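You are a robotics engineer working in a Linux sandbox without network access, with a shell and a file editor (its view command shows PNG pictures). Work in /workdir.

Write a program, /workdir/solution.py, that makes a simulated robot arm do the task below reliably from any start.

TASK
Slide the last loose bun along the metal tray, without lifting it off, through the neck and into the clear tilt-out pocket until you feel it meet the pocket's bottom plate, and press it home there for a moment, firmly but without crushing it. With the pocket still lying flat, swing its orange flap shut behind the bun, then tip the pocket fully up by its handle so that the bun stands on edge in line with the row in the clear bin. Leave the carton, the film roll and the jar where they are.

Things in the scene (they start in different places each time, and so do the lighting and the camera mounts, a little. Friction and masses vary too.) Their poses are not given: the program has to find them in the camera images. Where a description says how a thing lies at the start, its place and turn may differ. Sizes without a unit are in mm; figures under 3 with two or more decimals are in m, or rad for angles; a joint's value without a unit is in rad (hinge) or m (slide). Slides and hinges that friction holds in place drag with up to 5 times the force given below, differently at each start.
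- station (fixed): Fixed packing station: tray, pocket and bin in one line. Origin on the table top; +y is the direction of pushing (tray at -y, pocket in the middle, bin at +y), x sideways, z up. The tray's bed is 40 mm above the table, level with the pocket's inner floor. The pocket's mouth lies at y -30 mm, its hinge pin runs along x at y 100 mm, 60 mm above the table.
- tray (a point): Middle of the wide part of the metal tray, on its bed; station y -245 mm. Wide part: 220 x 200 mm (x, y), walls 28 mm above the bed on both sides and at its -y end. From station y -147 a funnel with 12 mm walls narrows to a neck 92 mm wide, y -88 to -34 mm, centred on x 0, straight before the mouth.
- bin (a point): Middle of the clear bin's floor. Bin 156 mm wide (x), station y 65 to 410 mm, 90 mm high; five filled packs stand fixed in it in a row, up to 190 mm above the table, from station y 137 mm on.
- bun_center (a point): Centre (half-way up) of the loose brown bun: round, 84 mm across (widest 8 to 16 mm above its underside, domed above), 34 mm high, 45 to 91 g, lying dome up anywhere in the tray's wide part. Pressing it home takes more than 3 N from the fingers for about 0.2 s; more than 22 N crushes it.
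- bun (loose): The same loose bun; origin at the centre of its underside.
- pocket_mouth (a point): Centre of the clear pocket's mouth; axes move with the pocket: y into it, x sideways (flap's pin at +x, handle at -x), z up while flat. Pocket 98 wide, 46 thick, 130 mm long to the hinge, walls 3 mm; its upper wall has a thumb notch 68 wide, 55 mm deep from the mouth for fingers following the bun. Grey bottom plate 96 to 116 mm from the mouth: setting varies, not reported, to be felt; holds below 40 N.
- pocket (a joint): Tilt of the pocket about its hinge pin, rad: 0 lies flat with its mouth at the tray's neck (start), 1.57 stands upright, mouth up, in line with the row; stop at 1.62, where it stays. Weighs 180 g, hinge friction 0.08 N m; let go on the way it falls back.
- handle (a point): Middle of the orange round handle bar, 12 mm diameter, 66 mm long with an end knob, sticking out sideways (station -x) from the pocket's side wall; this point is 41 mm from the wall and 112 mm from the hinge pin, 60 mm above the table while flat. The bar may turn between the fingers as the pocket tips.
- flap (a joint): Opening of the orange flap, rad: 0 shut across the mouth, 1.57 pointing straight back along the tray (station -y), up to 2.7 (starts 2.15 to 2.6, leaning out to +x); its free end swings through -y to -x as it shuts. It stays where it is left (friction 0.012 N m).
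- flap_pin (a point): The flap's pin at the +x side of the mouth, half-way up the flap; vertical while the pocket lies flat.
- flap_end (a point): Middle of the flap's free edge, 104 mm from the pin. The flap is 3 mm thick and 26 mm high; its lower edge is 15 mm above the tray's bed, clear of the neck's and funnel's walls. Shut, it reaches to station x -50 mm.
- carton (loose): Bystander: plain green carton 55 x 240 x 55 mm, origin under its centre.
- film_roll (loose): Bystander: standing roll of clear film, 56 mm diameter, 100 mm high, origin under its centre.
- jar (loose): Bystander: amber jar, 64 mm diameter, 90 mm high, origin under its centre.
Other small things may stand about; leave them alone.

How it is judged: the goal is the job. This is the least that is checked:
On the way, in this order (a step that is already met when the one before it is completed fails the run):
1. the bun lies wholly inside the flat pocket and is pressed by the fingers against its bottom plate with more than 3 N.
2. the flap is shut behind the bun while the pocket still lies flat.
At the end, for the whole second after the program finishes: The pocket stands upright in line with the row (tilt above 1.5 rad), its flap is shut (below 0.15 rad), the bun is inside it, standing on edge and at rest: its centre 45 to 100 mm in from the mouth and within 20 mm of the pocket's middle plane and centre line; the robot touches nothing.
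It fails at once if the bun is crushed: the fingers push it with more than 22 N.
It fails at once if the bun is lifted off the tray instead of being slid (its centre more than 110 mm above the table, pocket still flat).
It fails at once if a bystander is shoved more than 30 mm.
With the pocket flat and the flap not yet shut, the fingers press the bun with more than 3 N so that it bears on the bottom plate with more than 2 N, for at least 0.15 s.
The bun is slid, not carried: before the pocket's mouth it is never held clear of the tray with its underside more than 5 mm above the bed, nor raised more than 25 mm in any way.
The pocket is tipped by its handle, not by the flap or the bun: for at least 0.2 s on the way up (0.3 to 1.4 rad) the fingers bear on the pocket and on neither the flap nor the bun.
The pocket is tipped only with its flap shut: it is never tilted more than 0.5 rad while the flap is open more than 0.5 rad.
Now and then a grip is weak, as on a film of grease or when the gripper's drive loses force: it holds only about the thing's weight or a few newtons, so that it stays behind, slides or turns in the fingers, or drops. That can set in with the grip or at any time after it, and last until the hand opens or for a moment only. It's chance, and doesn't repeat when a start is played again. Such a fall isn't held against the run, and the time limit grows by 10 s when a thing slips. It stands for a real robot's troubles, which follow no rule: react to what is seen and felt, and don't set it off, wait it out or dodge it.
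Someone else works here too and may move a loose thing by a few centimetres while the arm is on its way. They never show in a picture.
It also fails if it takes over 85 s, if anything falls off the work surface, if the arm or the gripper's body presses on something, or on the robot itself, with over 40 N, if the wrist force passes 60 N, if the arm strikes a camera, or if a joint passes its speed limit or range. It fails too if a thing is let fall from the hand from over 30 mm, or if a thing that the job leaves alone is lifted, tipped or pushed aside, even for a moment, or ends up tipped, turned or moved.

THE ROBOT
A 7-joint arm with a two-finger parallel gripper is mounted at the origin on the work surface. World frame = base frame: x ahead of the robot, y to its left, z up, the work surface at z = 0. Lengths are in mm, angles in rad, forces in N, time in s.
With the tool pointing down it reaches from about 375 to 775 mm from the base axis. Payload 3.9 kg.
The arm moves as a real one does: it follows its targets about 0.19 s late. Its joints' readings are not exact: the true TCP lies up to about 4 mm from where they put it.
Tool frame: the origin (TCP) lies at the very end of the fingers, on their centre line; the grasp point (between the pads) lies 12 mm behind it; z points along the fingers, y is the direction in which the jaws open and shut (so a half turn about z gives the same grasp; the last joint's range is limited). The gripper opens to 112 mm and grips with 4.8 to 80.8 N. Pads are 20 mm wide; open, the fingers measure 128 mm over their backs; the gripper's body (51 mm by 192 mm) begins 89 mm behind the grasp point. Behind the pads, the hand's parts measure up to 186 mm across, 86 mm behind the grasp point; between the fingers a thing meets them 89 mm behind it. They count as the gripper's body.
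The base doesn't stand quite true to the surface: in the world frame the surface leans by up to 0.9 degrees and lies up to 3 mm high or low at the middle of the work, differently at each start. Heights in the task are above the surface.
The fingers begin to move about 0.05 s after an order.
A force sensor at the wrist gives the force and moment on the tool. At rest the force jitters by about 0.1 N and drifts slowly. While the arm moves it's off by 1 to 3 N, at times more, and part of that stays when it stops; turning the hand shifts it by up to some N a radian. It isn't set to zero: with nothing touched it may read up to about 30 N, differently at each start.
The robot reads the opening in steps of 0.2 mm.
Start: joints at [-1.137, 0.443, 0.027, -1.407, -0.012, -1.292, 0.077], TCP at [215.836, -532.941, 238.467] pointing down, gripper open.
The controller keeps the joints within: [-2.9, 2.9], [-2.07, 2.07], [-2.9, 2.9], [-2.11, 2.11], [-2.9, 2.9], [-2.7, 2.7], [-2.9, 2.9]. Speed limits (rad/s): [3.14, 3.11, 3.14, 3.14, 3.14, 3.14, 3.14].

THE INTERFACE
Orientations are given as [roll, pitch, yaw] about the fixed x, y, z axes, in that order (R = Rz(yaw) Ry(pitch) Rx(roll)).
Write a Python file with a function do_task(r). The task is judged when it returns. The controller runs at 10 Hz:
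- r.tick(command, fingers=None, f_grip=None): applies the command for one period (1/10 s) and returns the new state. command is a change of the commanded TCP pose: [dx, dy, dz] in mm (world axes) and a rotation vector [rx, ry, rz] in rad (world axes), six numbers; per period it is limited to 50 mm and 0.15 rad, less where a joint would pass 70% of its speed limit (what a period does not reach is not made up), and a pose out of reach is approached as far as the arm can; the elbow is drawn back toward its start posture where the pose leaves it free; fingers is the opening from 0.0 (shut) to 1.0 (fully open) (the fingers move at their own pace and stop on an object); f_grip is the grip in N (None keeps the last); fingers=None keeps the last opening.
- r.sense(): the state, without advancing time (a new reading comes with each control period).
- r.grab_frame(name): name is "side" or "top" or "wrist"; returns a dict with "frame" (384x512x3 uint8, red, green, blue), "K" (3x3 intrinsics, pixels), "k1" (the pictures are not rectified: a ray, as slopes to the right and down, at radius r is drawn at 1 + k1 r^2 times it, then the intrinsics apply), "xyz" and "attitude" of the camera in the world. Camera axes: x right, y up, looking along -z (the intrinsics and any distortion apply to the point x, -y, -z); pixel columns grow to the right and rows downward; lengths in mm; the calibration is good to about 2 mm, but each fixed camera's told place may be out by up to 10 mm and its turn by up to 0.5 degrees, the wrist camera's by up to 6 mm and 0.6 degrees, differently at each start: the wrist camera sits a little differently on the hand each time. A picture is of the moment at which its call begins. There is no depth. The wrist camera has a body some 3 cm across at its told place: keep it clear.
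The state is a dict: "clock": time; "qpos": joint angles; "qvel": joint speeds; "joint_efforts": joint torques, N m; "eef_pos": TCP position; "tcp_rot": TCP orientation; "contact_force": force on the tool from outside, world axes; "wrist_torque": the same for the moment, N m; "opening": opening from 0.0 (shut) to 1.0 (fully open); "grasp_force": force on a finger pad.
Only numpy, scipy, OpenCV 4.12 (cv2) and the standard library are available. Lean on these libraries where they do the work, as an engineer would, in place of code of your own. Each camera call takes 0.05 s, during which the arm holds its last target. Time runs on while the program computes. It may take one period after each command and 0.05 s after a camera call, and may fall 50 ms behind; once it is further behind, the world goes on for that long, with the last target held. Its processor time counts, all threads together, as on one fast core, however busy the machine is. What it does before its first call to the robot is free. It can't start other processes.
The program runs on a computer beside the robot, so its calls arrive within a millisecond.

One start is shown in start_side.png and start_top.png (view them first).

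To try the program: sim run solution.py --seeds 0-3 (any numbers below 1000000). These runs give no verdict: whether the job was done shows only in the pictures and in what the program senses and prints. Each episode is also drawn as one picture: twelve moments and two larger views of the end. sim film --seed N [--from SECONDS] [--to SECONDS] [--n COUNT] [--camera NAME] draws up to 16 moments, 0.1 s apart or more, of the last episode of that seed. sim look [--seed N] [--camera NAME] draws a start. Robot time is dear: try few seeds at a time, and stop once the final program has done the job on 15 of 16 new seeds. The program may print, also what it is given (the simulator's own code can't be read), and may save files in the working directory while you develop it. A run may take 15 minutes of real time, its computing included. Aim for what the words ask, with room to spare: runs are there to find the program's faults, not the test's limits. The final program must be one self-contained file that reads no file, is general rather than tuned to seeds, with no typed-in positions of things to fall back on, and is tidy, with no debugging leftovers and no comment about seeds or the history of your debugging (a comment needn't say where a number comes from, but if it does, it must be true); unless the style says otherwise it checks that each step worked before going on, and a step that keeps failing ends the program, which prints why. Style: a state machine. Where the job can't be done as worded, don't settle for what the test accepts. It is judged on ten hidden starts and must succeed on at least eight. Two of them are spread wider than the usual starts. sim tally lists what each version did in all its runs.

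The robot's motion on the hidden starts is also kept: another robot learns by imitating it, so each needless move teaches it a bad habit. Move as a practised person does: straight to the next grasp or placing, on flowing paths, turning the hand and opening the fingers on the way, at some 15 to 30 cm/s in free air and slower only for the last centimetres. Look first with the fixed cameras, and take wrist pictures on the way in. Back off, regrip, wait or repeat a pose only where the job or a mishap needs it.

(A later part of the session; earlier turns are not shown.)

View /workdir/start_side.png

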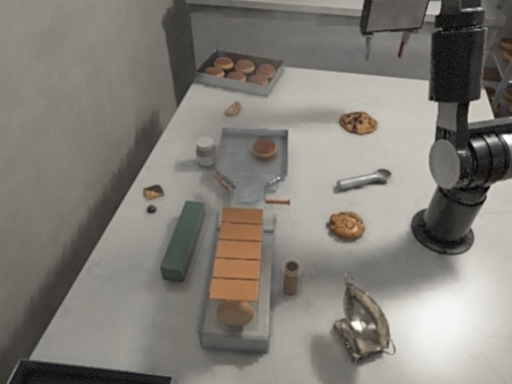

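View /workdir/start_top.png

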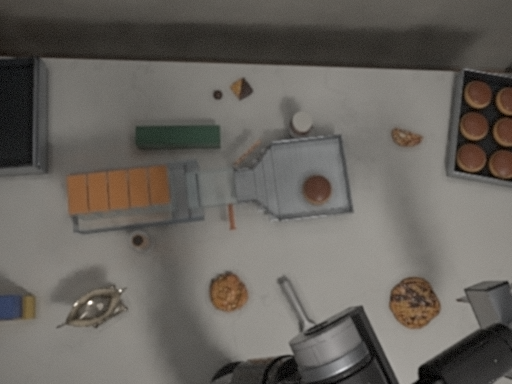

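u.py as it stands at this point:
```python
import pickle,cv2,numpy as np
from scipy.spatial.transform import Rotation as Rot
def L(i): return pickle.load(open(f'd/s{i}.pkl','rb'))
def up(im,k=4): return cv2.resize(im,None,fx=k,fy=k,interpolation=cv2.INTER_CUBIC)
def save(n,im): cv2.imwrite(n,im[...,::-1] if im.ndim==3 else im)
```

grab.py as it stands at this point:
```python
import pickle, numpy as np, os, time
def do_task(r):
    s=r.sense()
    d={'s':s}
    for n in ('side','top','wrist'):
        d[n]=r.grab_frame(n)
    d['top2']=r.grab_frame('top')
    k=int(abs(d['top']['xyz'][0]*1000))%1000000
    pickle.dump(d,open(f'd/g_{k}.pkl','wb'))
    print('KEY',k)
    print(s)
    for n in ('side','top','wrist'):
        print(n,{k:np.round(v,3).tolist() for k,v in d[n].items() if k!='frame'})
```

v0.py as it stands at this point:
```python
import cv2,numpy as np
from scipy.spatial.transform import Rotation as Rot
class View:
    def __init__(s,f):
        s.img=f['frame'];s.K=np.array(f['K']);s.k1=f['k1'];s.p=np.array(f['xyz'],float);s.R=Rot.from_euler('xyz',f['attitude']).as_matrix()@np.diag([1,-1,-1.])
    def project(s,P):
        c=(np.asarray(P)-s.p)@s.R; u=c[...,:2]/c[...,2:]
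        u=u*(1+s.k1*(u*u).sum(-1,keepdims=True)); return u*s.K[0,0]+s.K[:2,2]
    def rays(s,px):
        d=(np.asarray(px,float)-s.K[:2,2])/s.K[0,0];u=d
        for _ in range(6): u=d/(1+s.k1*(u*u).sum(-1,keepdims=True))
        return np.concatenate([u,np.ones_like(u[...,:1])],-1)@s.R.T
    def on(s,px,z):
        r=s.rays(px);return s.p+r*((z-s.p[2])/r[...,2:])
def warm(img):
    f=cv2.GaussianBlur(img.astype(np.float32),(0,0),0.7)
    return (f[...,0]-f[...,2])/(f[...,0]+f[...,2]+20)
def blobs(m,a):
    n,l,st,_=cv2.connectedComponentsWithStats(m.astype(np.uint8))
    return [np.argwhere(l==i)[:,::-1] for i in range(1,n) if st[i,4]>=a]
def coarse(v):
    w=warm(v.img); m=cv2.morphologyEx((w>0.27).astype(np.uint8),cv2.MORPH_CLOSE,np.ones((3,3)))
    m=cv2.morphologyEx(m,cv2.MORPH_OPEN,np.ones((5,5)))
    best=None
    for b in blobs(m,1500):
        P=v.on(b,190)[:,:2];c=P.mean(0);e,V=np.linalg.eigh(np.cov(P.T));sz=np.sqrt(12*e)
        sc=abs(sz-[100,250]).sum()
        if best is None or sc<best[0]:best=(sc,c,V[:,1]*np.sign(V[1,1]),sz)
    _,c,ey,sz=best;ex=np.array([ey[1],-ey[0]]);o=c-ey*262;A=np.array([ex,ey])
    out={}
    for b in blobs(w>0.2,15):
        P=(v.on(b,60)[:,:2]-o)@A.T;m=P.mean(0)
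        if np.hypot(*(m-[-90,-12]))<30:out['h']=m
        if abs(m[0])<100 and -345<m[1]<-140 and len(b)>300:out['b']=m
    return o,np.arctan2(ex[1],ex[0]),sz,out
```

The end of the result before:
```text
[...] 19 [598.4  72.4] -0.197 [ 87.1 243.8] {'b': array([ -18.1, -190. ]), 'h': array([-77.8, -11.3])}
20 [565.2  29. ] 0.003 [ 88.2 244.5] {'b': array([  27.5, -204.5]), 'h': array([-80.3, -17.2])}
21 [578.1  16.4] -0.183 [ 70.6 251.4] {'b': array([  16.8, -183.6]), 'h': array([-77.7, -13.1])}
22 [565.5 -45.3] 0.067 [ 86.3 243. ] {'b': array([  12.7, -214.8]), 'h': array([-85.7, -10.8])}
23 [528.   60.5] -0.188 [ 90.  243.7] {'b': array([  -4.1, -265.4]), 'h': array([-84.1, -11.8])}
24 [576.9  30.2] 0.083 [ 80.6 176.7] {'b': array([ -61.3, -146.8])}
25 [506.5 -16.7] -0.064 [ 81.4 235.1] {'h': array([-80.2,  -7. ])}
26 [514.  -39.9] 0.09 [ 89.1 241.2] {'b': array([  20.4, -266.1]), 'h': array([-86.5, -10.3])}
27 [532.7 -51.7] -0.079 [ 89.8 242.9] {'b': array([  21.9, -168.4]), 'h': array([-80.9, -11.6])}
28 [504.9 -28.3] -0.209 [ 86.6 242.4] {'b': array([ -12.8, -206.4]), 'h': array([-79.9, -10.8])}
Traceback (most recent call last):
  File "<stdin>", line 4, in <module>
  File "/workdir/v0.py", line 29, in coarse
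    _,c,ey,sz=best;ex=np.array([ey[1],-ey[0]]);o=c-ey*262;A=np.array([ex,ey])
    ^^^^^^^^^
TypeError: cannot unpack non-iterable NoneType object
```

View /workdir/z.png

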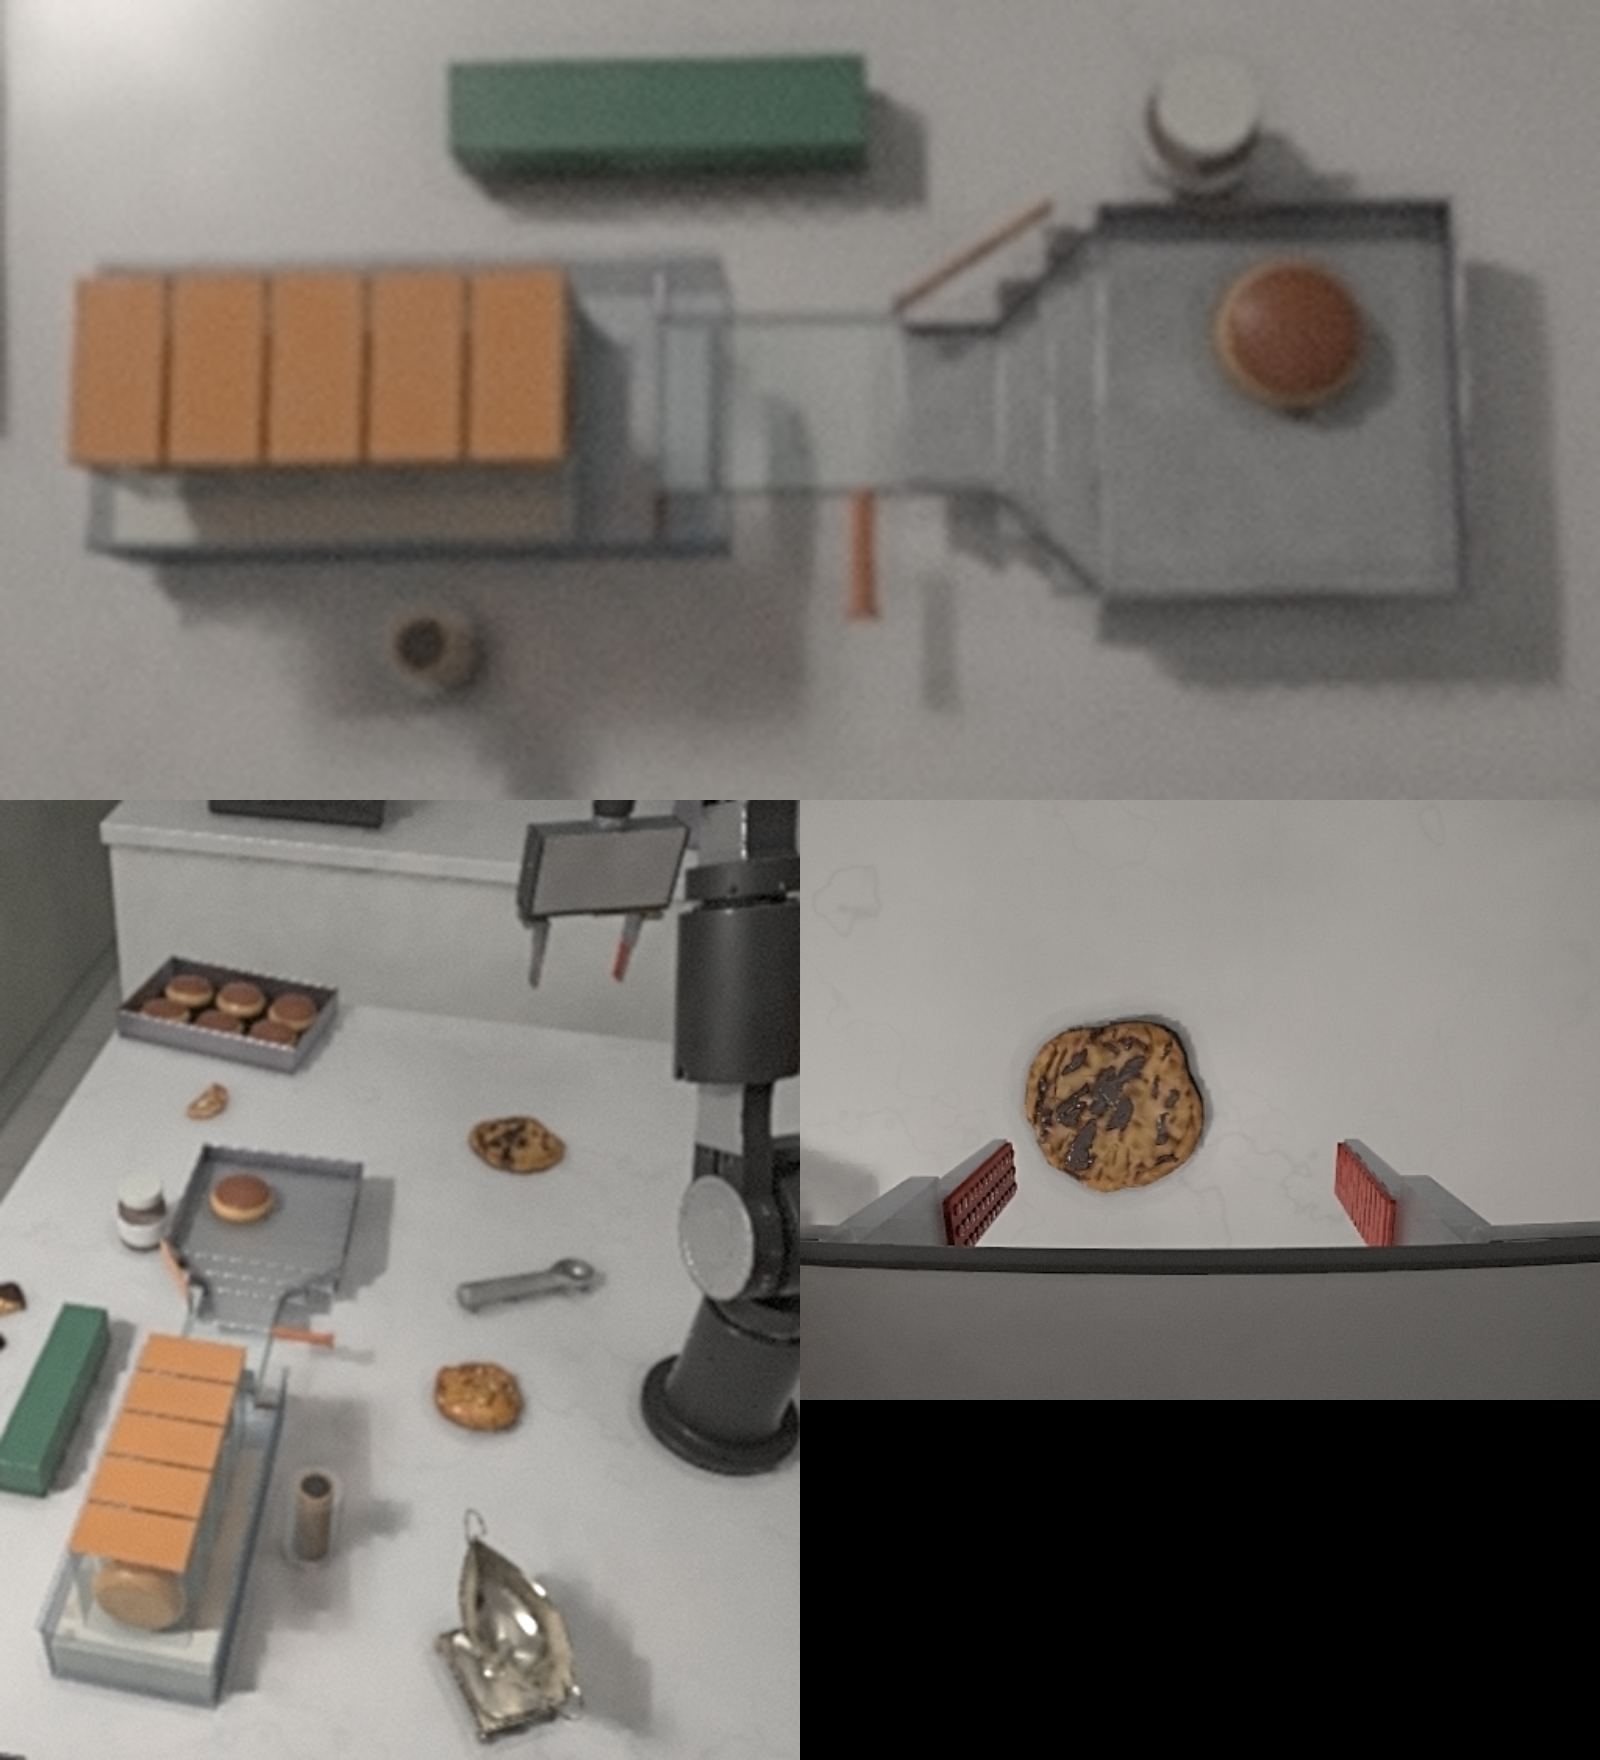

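```bash
cd /workdir; python3 - <<'E'
from u import *;from v0 import *
S=[12,13,15,21,24,25,29,30]
save('y.png',np.vstack([np.hstack([np.vstack([L(s)['top']['frame'],cv2.applyColorMap(np.clip(warm(L(s)['top']['frame'])*500+30,0,255).astype(np.uint8),cv2.COLORMAP_TURBO)[...,::-1]]) for s in S[k*4:k*4+4]]) for k in range(2)]))
save('z.png',np.vstack([np.hstack([up(L(i*2+j)['wrist']['frame'][205:295,a:a+90],4) for j in range(2) for a in (70,325)]) for i in range(4)]))
E
```

View /workdir/y.png

View /workdir/z.png

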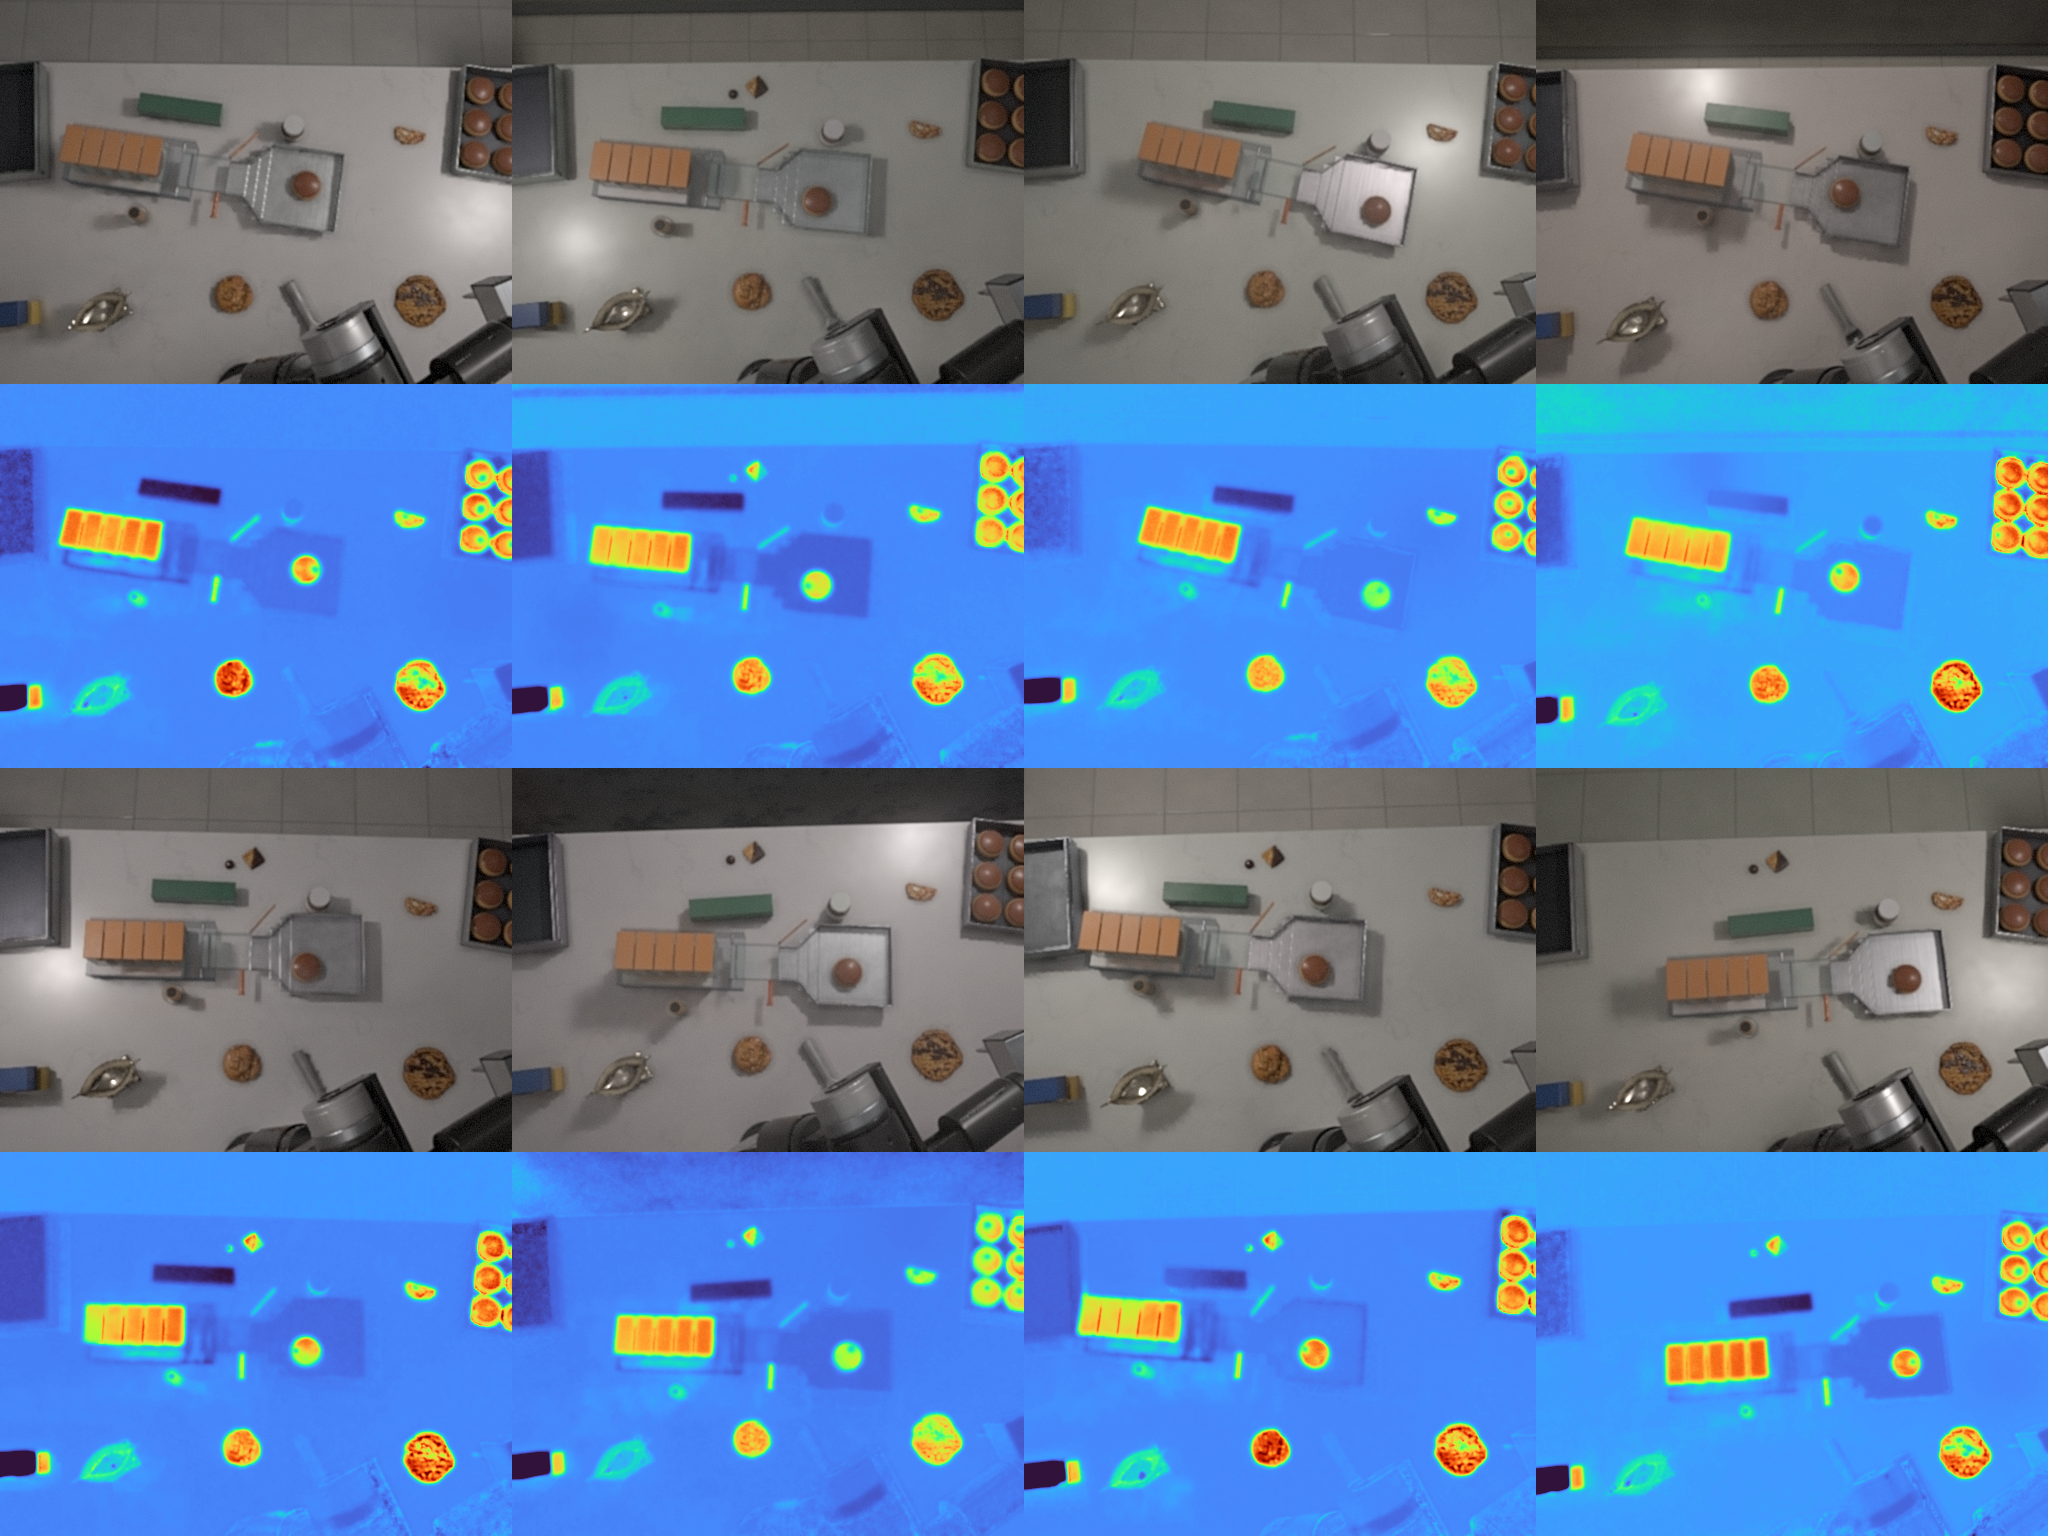

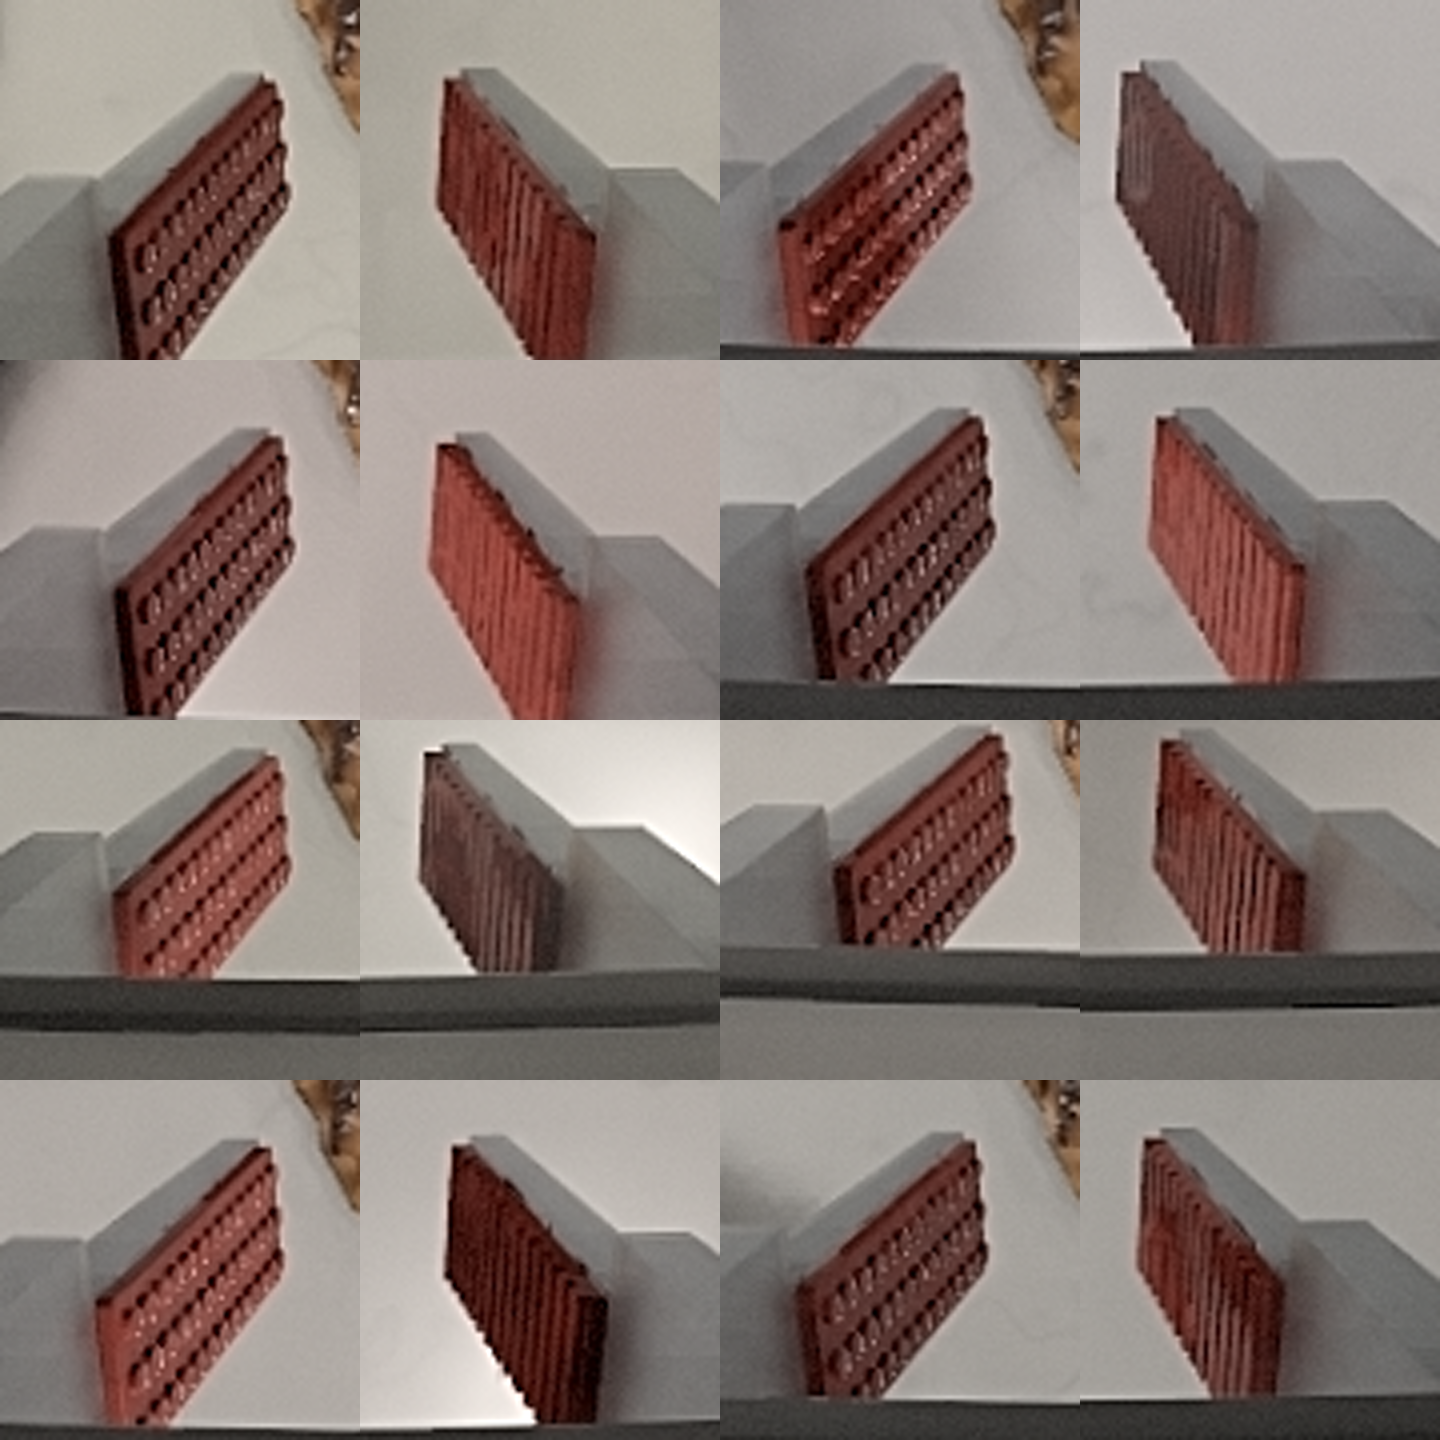

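```bash
cd /workdir; sed -i 's/w=warm(v.img); m=/w=warm(v.img);w-=np.median(w); m=/; s/w>0.27/w>0.15/; s/w>0.2,15/w>0.1,15/' v0.py; cat v0.py > ex.py; cat >> ex.py <<'E'
import pickle
def do_task(r):
    s=r.sense();top=r.grab_frame('top');o,yaw,sz,out=coarse(View(top))
    A=Rot.from_euler('z',yaw).as_matrix();W=lambda p:A@np.array(p,float)+[*o,0]
    F=[r.grab_frame('wrist')];log=[]
    cur=np.array([*s['eef_pos'],s['tcp_rot'][2]])
    def go(p,y,n,f=None,ev=3):
        nonlocal cur
        a=cur.copy();b=np.array([*W(p),y+yaw])
        for i in range(1,n+1):
            t=i/n;q=a+(b-a)*(3*t*t-2*t**3);d=q-cur;cur=q
            s=r.tick([*d[:3],0,0,d[3]],f,20);log.append((cur,s))
            if i%ev==0:F.append(dict(r.grab_frame('wrist'),s=s))
        for i in range(5): s=r.tick([0]*6);log.append((cur,s))
        F.append(dict(r.grab_frame('wrist'),s=s,still=1))
    b=out['b']
    go([b[0],b[1]-62,190],np.pi/2,32,30/112)
    go([b[0],b[1]-62,105],np.pi/2,9)
    go([0,-100,105],np.pi/2,12)
    go([0,-20,110],np.pi/2,9)
    go([-90,-12,120],0,18)
    k=int(abs(top['xyz'][0]*1000));print('KEY',k)
    pickle.dump(dict(top=top,F=F,log=log,o=o,yaw=yaw,top2=r.grab_frame('top'),side2=r.grab_frame('side')),open(f'd/g_{k}.pkl','wb'))
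E
cat > ren.py <<'E'
import re,os,sys
t=open(sys.argv[1]).read()
for blk in re.split(r'(?m)^(?=seed \d+)',t):
    m=re.match(r'seed (\d+):.*?KEY (\d+)',blk,re.S)
    if m: os.rename(f'd/g_{m[2]}.pkl',f'd/{sys.argv[2]}{m[1]}.pkl')
E
sim run ex.py --seeds 0-3 > g.log; cat g.log; python3 ren.py g.log se; python3 - <<'E'
from u import *
rows=[]
for i in range(4):
    F=L(f'e{i}')['F'];G=[F[9]]+[f for f in F if 'still' in f]
    rows.append(np.hstack([G[k]['frame'] for k in ((0,2,3,5) if i%2 else (0,1,4,5))]))
save('z.png',np.vstack(rows))
np.set_printoptions(precision=2,suppress=True,linewidth=200)
for c,s in L('e0')['log'][:68]:print(round(s['clock'],2),c,s['eef_pos']-c[:3],s['contact_force'],s['qpos'][6].round(2),round(s['opening']*112,1))
E
```

View /workdir/z.png

```text
seed 0: ran (13.55 s)
  peaks (forces smoothed over 0.04 s; joint_speed as a share of its limit): {'wrist_N': 0.9, 'joint_speed': 0.35}
  printed:
    KEY 296864
seed 1: ran (13.55 s)
  peaks (forces smoothed over 0.04 s; joint_speed as a share of its limit): {'wrist_N': 1.07, 'joint_speed': 0.34}
  printed:
    KEY 292275
seed 2: ran (13.55 s)
  peaks (forces smoothed over 0.04 s; joint_speed as a share of its limit): {'wrist_N': 0.96, 'joint_speed': 0.35}
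  printed:
    KEY 285075
seed 3: ran (13.55 s)
  peaks (forces smoothed over 0.04 s; joint_speed as a share of its limit): {'wrist_N': 1.16, 'joint_speed': 0.35}
  printed:
    KEY 279598
seed 0 drawn, picture: /workdir/pics/film_48_0.png
seed 1 drawn, picture: /workdir/pics/film_48_1.png
seed 2 drawn, picture: /workdir/pics/film_48_2.png
seed 3 drawn, picture: /workdir/pics/film_48_3.png
4 run
0.2 [ 216.63 -531.85  237.7    -1.18] [-0.87 -0.72  0.12] [  3.38   6.63 -11.33] 0.08 109.4
0.3 [ 219.15 -529.74  237.3    -1.16] [-3.38 -2.86  0.52] [  3.38   6.56 -11.07] 0.08 98.5
0.4 [ 223.23 -526.34  236.66   -1.12] [-7.4  -5.98  1.22] [  2.83   6.17 -10.56] 0.07 86.2
0.55 [ 228.74 -521.74  235.78   -1.08] [-8.88 -6.94  1.62] [  3.09   6.74 -11.88] 0.04 67.5
0.65 [ 235.58 -516.03  234.7    -1.02] [-11.52  -9.52   2.25] [  2.82   7.3  -10.91] 0.02 54.9
0.75 [ 243.63 -509.3   233.43   -0.95] [-13.73 -11.59   2.68] [  1.89   6.06 -10.64] -0.01 42.4
0.9 [ 252.79 -501.65  231.97   -0.87] [-12.93 -11.15   2.82] [  2.59   6.42 -11.45] -0.06 30.8
1.0 [ 262.95 -493.17  230.37   -0.79] [-16.83 -14.37   3.36] [  2.64   6.71 -11.81] -0.1 30.1
1.1 [ 273.99 -483.95  228.62   -0.7 ] [-19.44 -16.55   3.72] [  2.46   6.56 -11.5 ] -0.14 30.1
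1.25 [ 285.81 -474.08  226.74   -0.6 ] [-17.16 -14.79   3.54] [  2.13   6.72 -11.08] -0.22 30.1
1.35 [ 298.29 -463.66  224.77   -0.49] [-21.25 -18.18   4.12] [  1.32   7.02 -12.43] -0.27 30.1
1.45 [ 311.32 -452.78  222.7    -0.38] [-23.57 -20.08   4.43] [  1.63   5.31 -11.3 ] -0.33 30.1
1.6 [ 324.79 -441.53  220.57   -0.27] [-19.91 -17.17   4.02] [  1.86   7.49 -11.06] -0.42 30.1
1.7 [ 338.6  -430.    218.38   -0.15] [-23.92 -20.5    4.62] [  0.95   5.98 -11.32] -0.48 30.1
1.8 [ 352.63 -418.28  216.16   -0.04] [-25.84 -22.11   4.87] [  0.33   6.39 -11.57] -0.54 30.1
1.95 [ 366.77 -406.48  213.92    0.08] [-21.23 -18.27   4.25] [  2.42   6.09 -11.79] -0.64 30.1
2.05 [ 380.91 -394.67  211.68    0.2 ] [-24.87 -21.31   4.81] [  1.76   5.47 -11.  ] -0.7 30.1
2.15 [ 394.93 -382.96  209.46    0.32] [-26.25 -22.57   5.22] [ -0.19   6.01 -11.84] -0.77 30.1
2.3 [ 408.74 -371.43  207.27    0.43] [-20.93 -18.23   5.75] [  0.63   6.23 -10.68] -0.87 30.1
2.4 [ 422.21 -360.17  205.14    0.55] [-23.89 -20.94   7.6 ] [  0.17   4.44 -12.12] -0.94 30.1
2.5 [ 435.25 -349.29  203.07    0.66] [-24.51 -21.8    9.55] [ -0.27   4.32 -11.5 ] -1.0 30.1
2.65 [ 447.73 -338.87  201.1     0.76] [-19.65 -16.54   8.6 ] [  1.     4.26 -11.16] -1.1 30.1
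2.75 [ 459.54 -329.    199.22    0.86] [-22.82 -17.74   8.04] [  0.76   4.54 -12.12] -1.16 30.1
2.85 [ 470.58 -319.78  197.48    0.95] [-23.96 -17.15   7.14] [  0.63   2.72 -10.79] -1.22 30.1
3.0 [ 480.74 -311.3   195.87    1.04] [-18.54 -12.49   6.25] [  0.13   2.18 -10.95] -1.31 30.1
3.1 [ 489.9  -303.65  194.41    1.12] [-19.41 -13.6    6.47] [  1.11   3.99 -10.75] -1.35 30.1
3.2 [ 497.96 -296.92  193.14    1.18] [-18.29 -13.16   6.42] [  0.25   2.46 -11.34] -1.41 30.1
3.35 [ 504.8  -291.21  192.06    1.24] [-12.77  -8.95   5.54] [  0.62   1.97 -11.08] -1.47 30.1
3.45 [ 510.31 -286.61  191.18    1.29] [-12.13  -8.91   5.56] [  0.42   2.64 -10.48] -1.51 30.1
3.55 [ 514.38 -283.21  190.54    1.32] [-9.95 -7.55  5.36] [  1.2    1.92 -11.96] -1.55 30.1
3.7 [ 516.91 -281.1   190.14    1.34] [-4.07 -2.44  4.59] [  0.98   2.24 -11.05] -1.59 30.1
3.8 [ 517.77 -280.38  190.      1.35] [-1.57 -0.61  3.46] [  1.56   2.43 -10.96] -1.61 30.1
3.9 [ 517.77 -280.38  190.      1.35] [-0.6  -1.    2.14] [  1.29   2.12 -11.73] -1.62 30.1
4.0 [ 517.77 -280.38  190.      1.35] [-0.38 -1.52  1.32] [  0.6    2.67 -11.27] -1.63 30.1
4.1 [ 517.77 -280.38  190.      1.35] [-0.16 -1.    0.88] [  1.02   2.46 -11.24] -1.64 30.1
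4.2 [ 517.77 -280.38  190.      1.35] [-0.06 -0.75  0.74] [  1.11   2.6  -11.06] -1.64 30.1
4.3 [ 517.77 -280.38  190.      1.35] [-0.05 -0.6   0.67] [  1.2    2.55 -11.21] -1.65 30.1
4.45 [ 517.77 -280.38  187.09    1.35] [-0.18 -0.49  3.45] [  1.26   2.58 -11.37] -1.66 30.1
4.55 [ 517.77 -280.38  179.27    1.35] [-0.96 -0.08 10.14] [  1.38   2.89 -11.08] -1.66 30.1
4.65 [ 517.77 -280.38  167.96    1.35] [ 0.95 -1.03 18.53] [  1.81   2.11 -10.6 ] -1.66 30.1
4.8 [ 517.77 -280.38  154.55    1.35] [ 1.1  -1.12 20.06] [  0.66   2.2  -11.56] -1.66 30.1
4.9 [ 517.77 -280.38  140.45    1.35] [ 0.95 -0.79 24.48] [  1.53   2.01 -10.64] -1.67 30.1
5.0 [ 517.77 -280.38  127.04    1.35] [ 0.69 -0.67 25.63] [  1.63   1.88 -11.06] -1.67 30.1
5.15 [ 517.77 -280.38  115.73    1.35] [-0.1  -0.35 18.46] [ -0.39   1.93 -12.38] -1.67 30.1
5.25 [ 517.77 -280.38  107.91    1.35] [ 0.2  -0.35 16.95] [  1.13   1.11 -10.99] -1.67 30.1
5.35 [ 517.77 -280.38  105.      1.35] [ 0.17 -0.31 11.11] [  1.23   2.54 -10.91] -1.67 30.1
5.5 [ 517.77 -280.38  105.      1.35] [-0.17 -0.27  2.98] [  0.74   2.06 -11.75] -1.67 30.1
5.6 [ 517.77 -280.38  105.      1.35] [ 0.01 -0.23  1.39] [  1.01   2.25 -11.28] -1.68 30.1
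5.7 [ 517.77 -280.38  105.      1.35] [-0.31 -0.09  0.76] [  1.02   2.26 -11.23] -1.68 30.1
5.8 [ 517.77 -280.38  105.      1.35] [-1.01  0.15  0.21] [  1.23   2.41 -11.26] -1.68 30.1
5.9 [ 517.77 -280.38  105.      1.35] [-1.78  0.52 -0.39] [  1.24   2.06 -11.03] -1.69 30.1
6.05 [ 518.48 -277.63  105.      1.35] [-2.21 -2.33 -0.31] [  1.11   2.22 -11.21] -1.69 30.1
6.15 [ 520.45 -270.04  105.      1.35] [-3.21 -8.99  0.04] [  1.18   2.1  -11.09] -1.69 30.1
6.25 [ 523.42 -258.56  105.      1.35] [ -4.26 -16.82   0.03] [  0.34   1.67 -11.16] -1.69 30.1
6.4 [ 527.14 -244.18  105.      1.35] [ -2.86 -20.1   -0.62] [  1.17   1.98 -11.41] -1.67 30.1
6.5 [ 531.37 -227.86  105.      1.35] [ -5.97 -26.36  -2.29] [ -0.14   1.59 -11.93] -1.65 30.1
6.6 [ 535.85 -210.57  105.      1.35] [ -7.47 -30.26  -1.85] [  0.57   1.39 -11.52] -1.63 30.1
6.75 [ 540.32 -193.28  105.      1.35] [ -5.87 -25.33  -0.14] [  1.19   2.34 -10.93] -1.6 30.1
6.85 [ 544.55 -176.96  105.      1.35] [ -6.89 -28.93   0.41] [  1.94   1.89 -10.44] -1.57 30.1
6.95 [ 548.27 -162.58  105.      1.35] [ -6.85 -28.49   0.57] [  0.69   2.19 -10.71] -1.55 30.1
7.1 [ 551.24 -151.11  105.      1.35] [ -4.42 -18.93   0.65] [  1.4    3.23 -10.63] -1.52 30.1
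7.2 [ 553.21 -143.51  105.      1.35] [ -3.97 -16.8    0.67] [  0.93   2.65 -11.2 ] -1.5 30.1
7.3 [ 553.92 -140.77  105.      1.35] [ -2.48 -10.7    0.67] [  1.19   2.36 -11.55] -1.48 30.1
7.45 [ 553.92 -140.77  105.      1.35] [-0.84 -2.64  0.68] [  1.28   2.83 -11.38] -1.47 30.1
7.55 [ 553.92 -140.77  105.      1.35] [-0.79 -1.09  0.76] [  1.53   2.69 -11.21] -1.47 30.1
7.65 [ 553.92 -140.77  105.      1.35] [-1.15 -0.74  0.81] [  1.32   2.38 -11.33] -1.47 30.1
7.75 [ 553.92 -140.77  105.      1.35] [-1.56 -0.55  0.85] [  1.23   2.63 -11.41] -1.47 30.1
7.85 [ 553.92 -140.77  105.      1.35] [-1.46 -0.41  1.2 ] [  1.49   2.57 -11.25] -1.47 30.1
```

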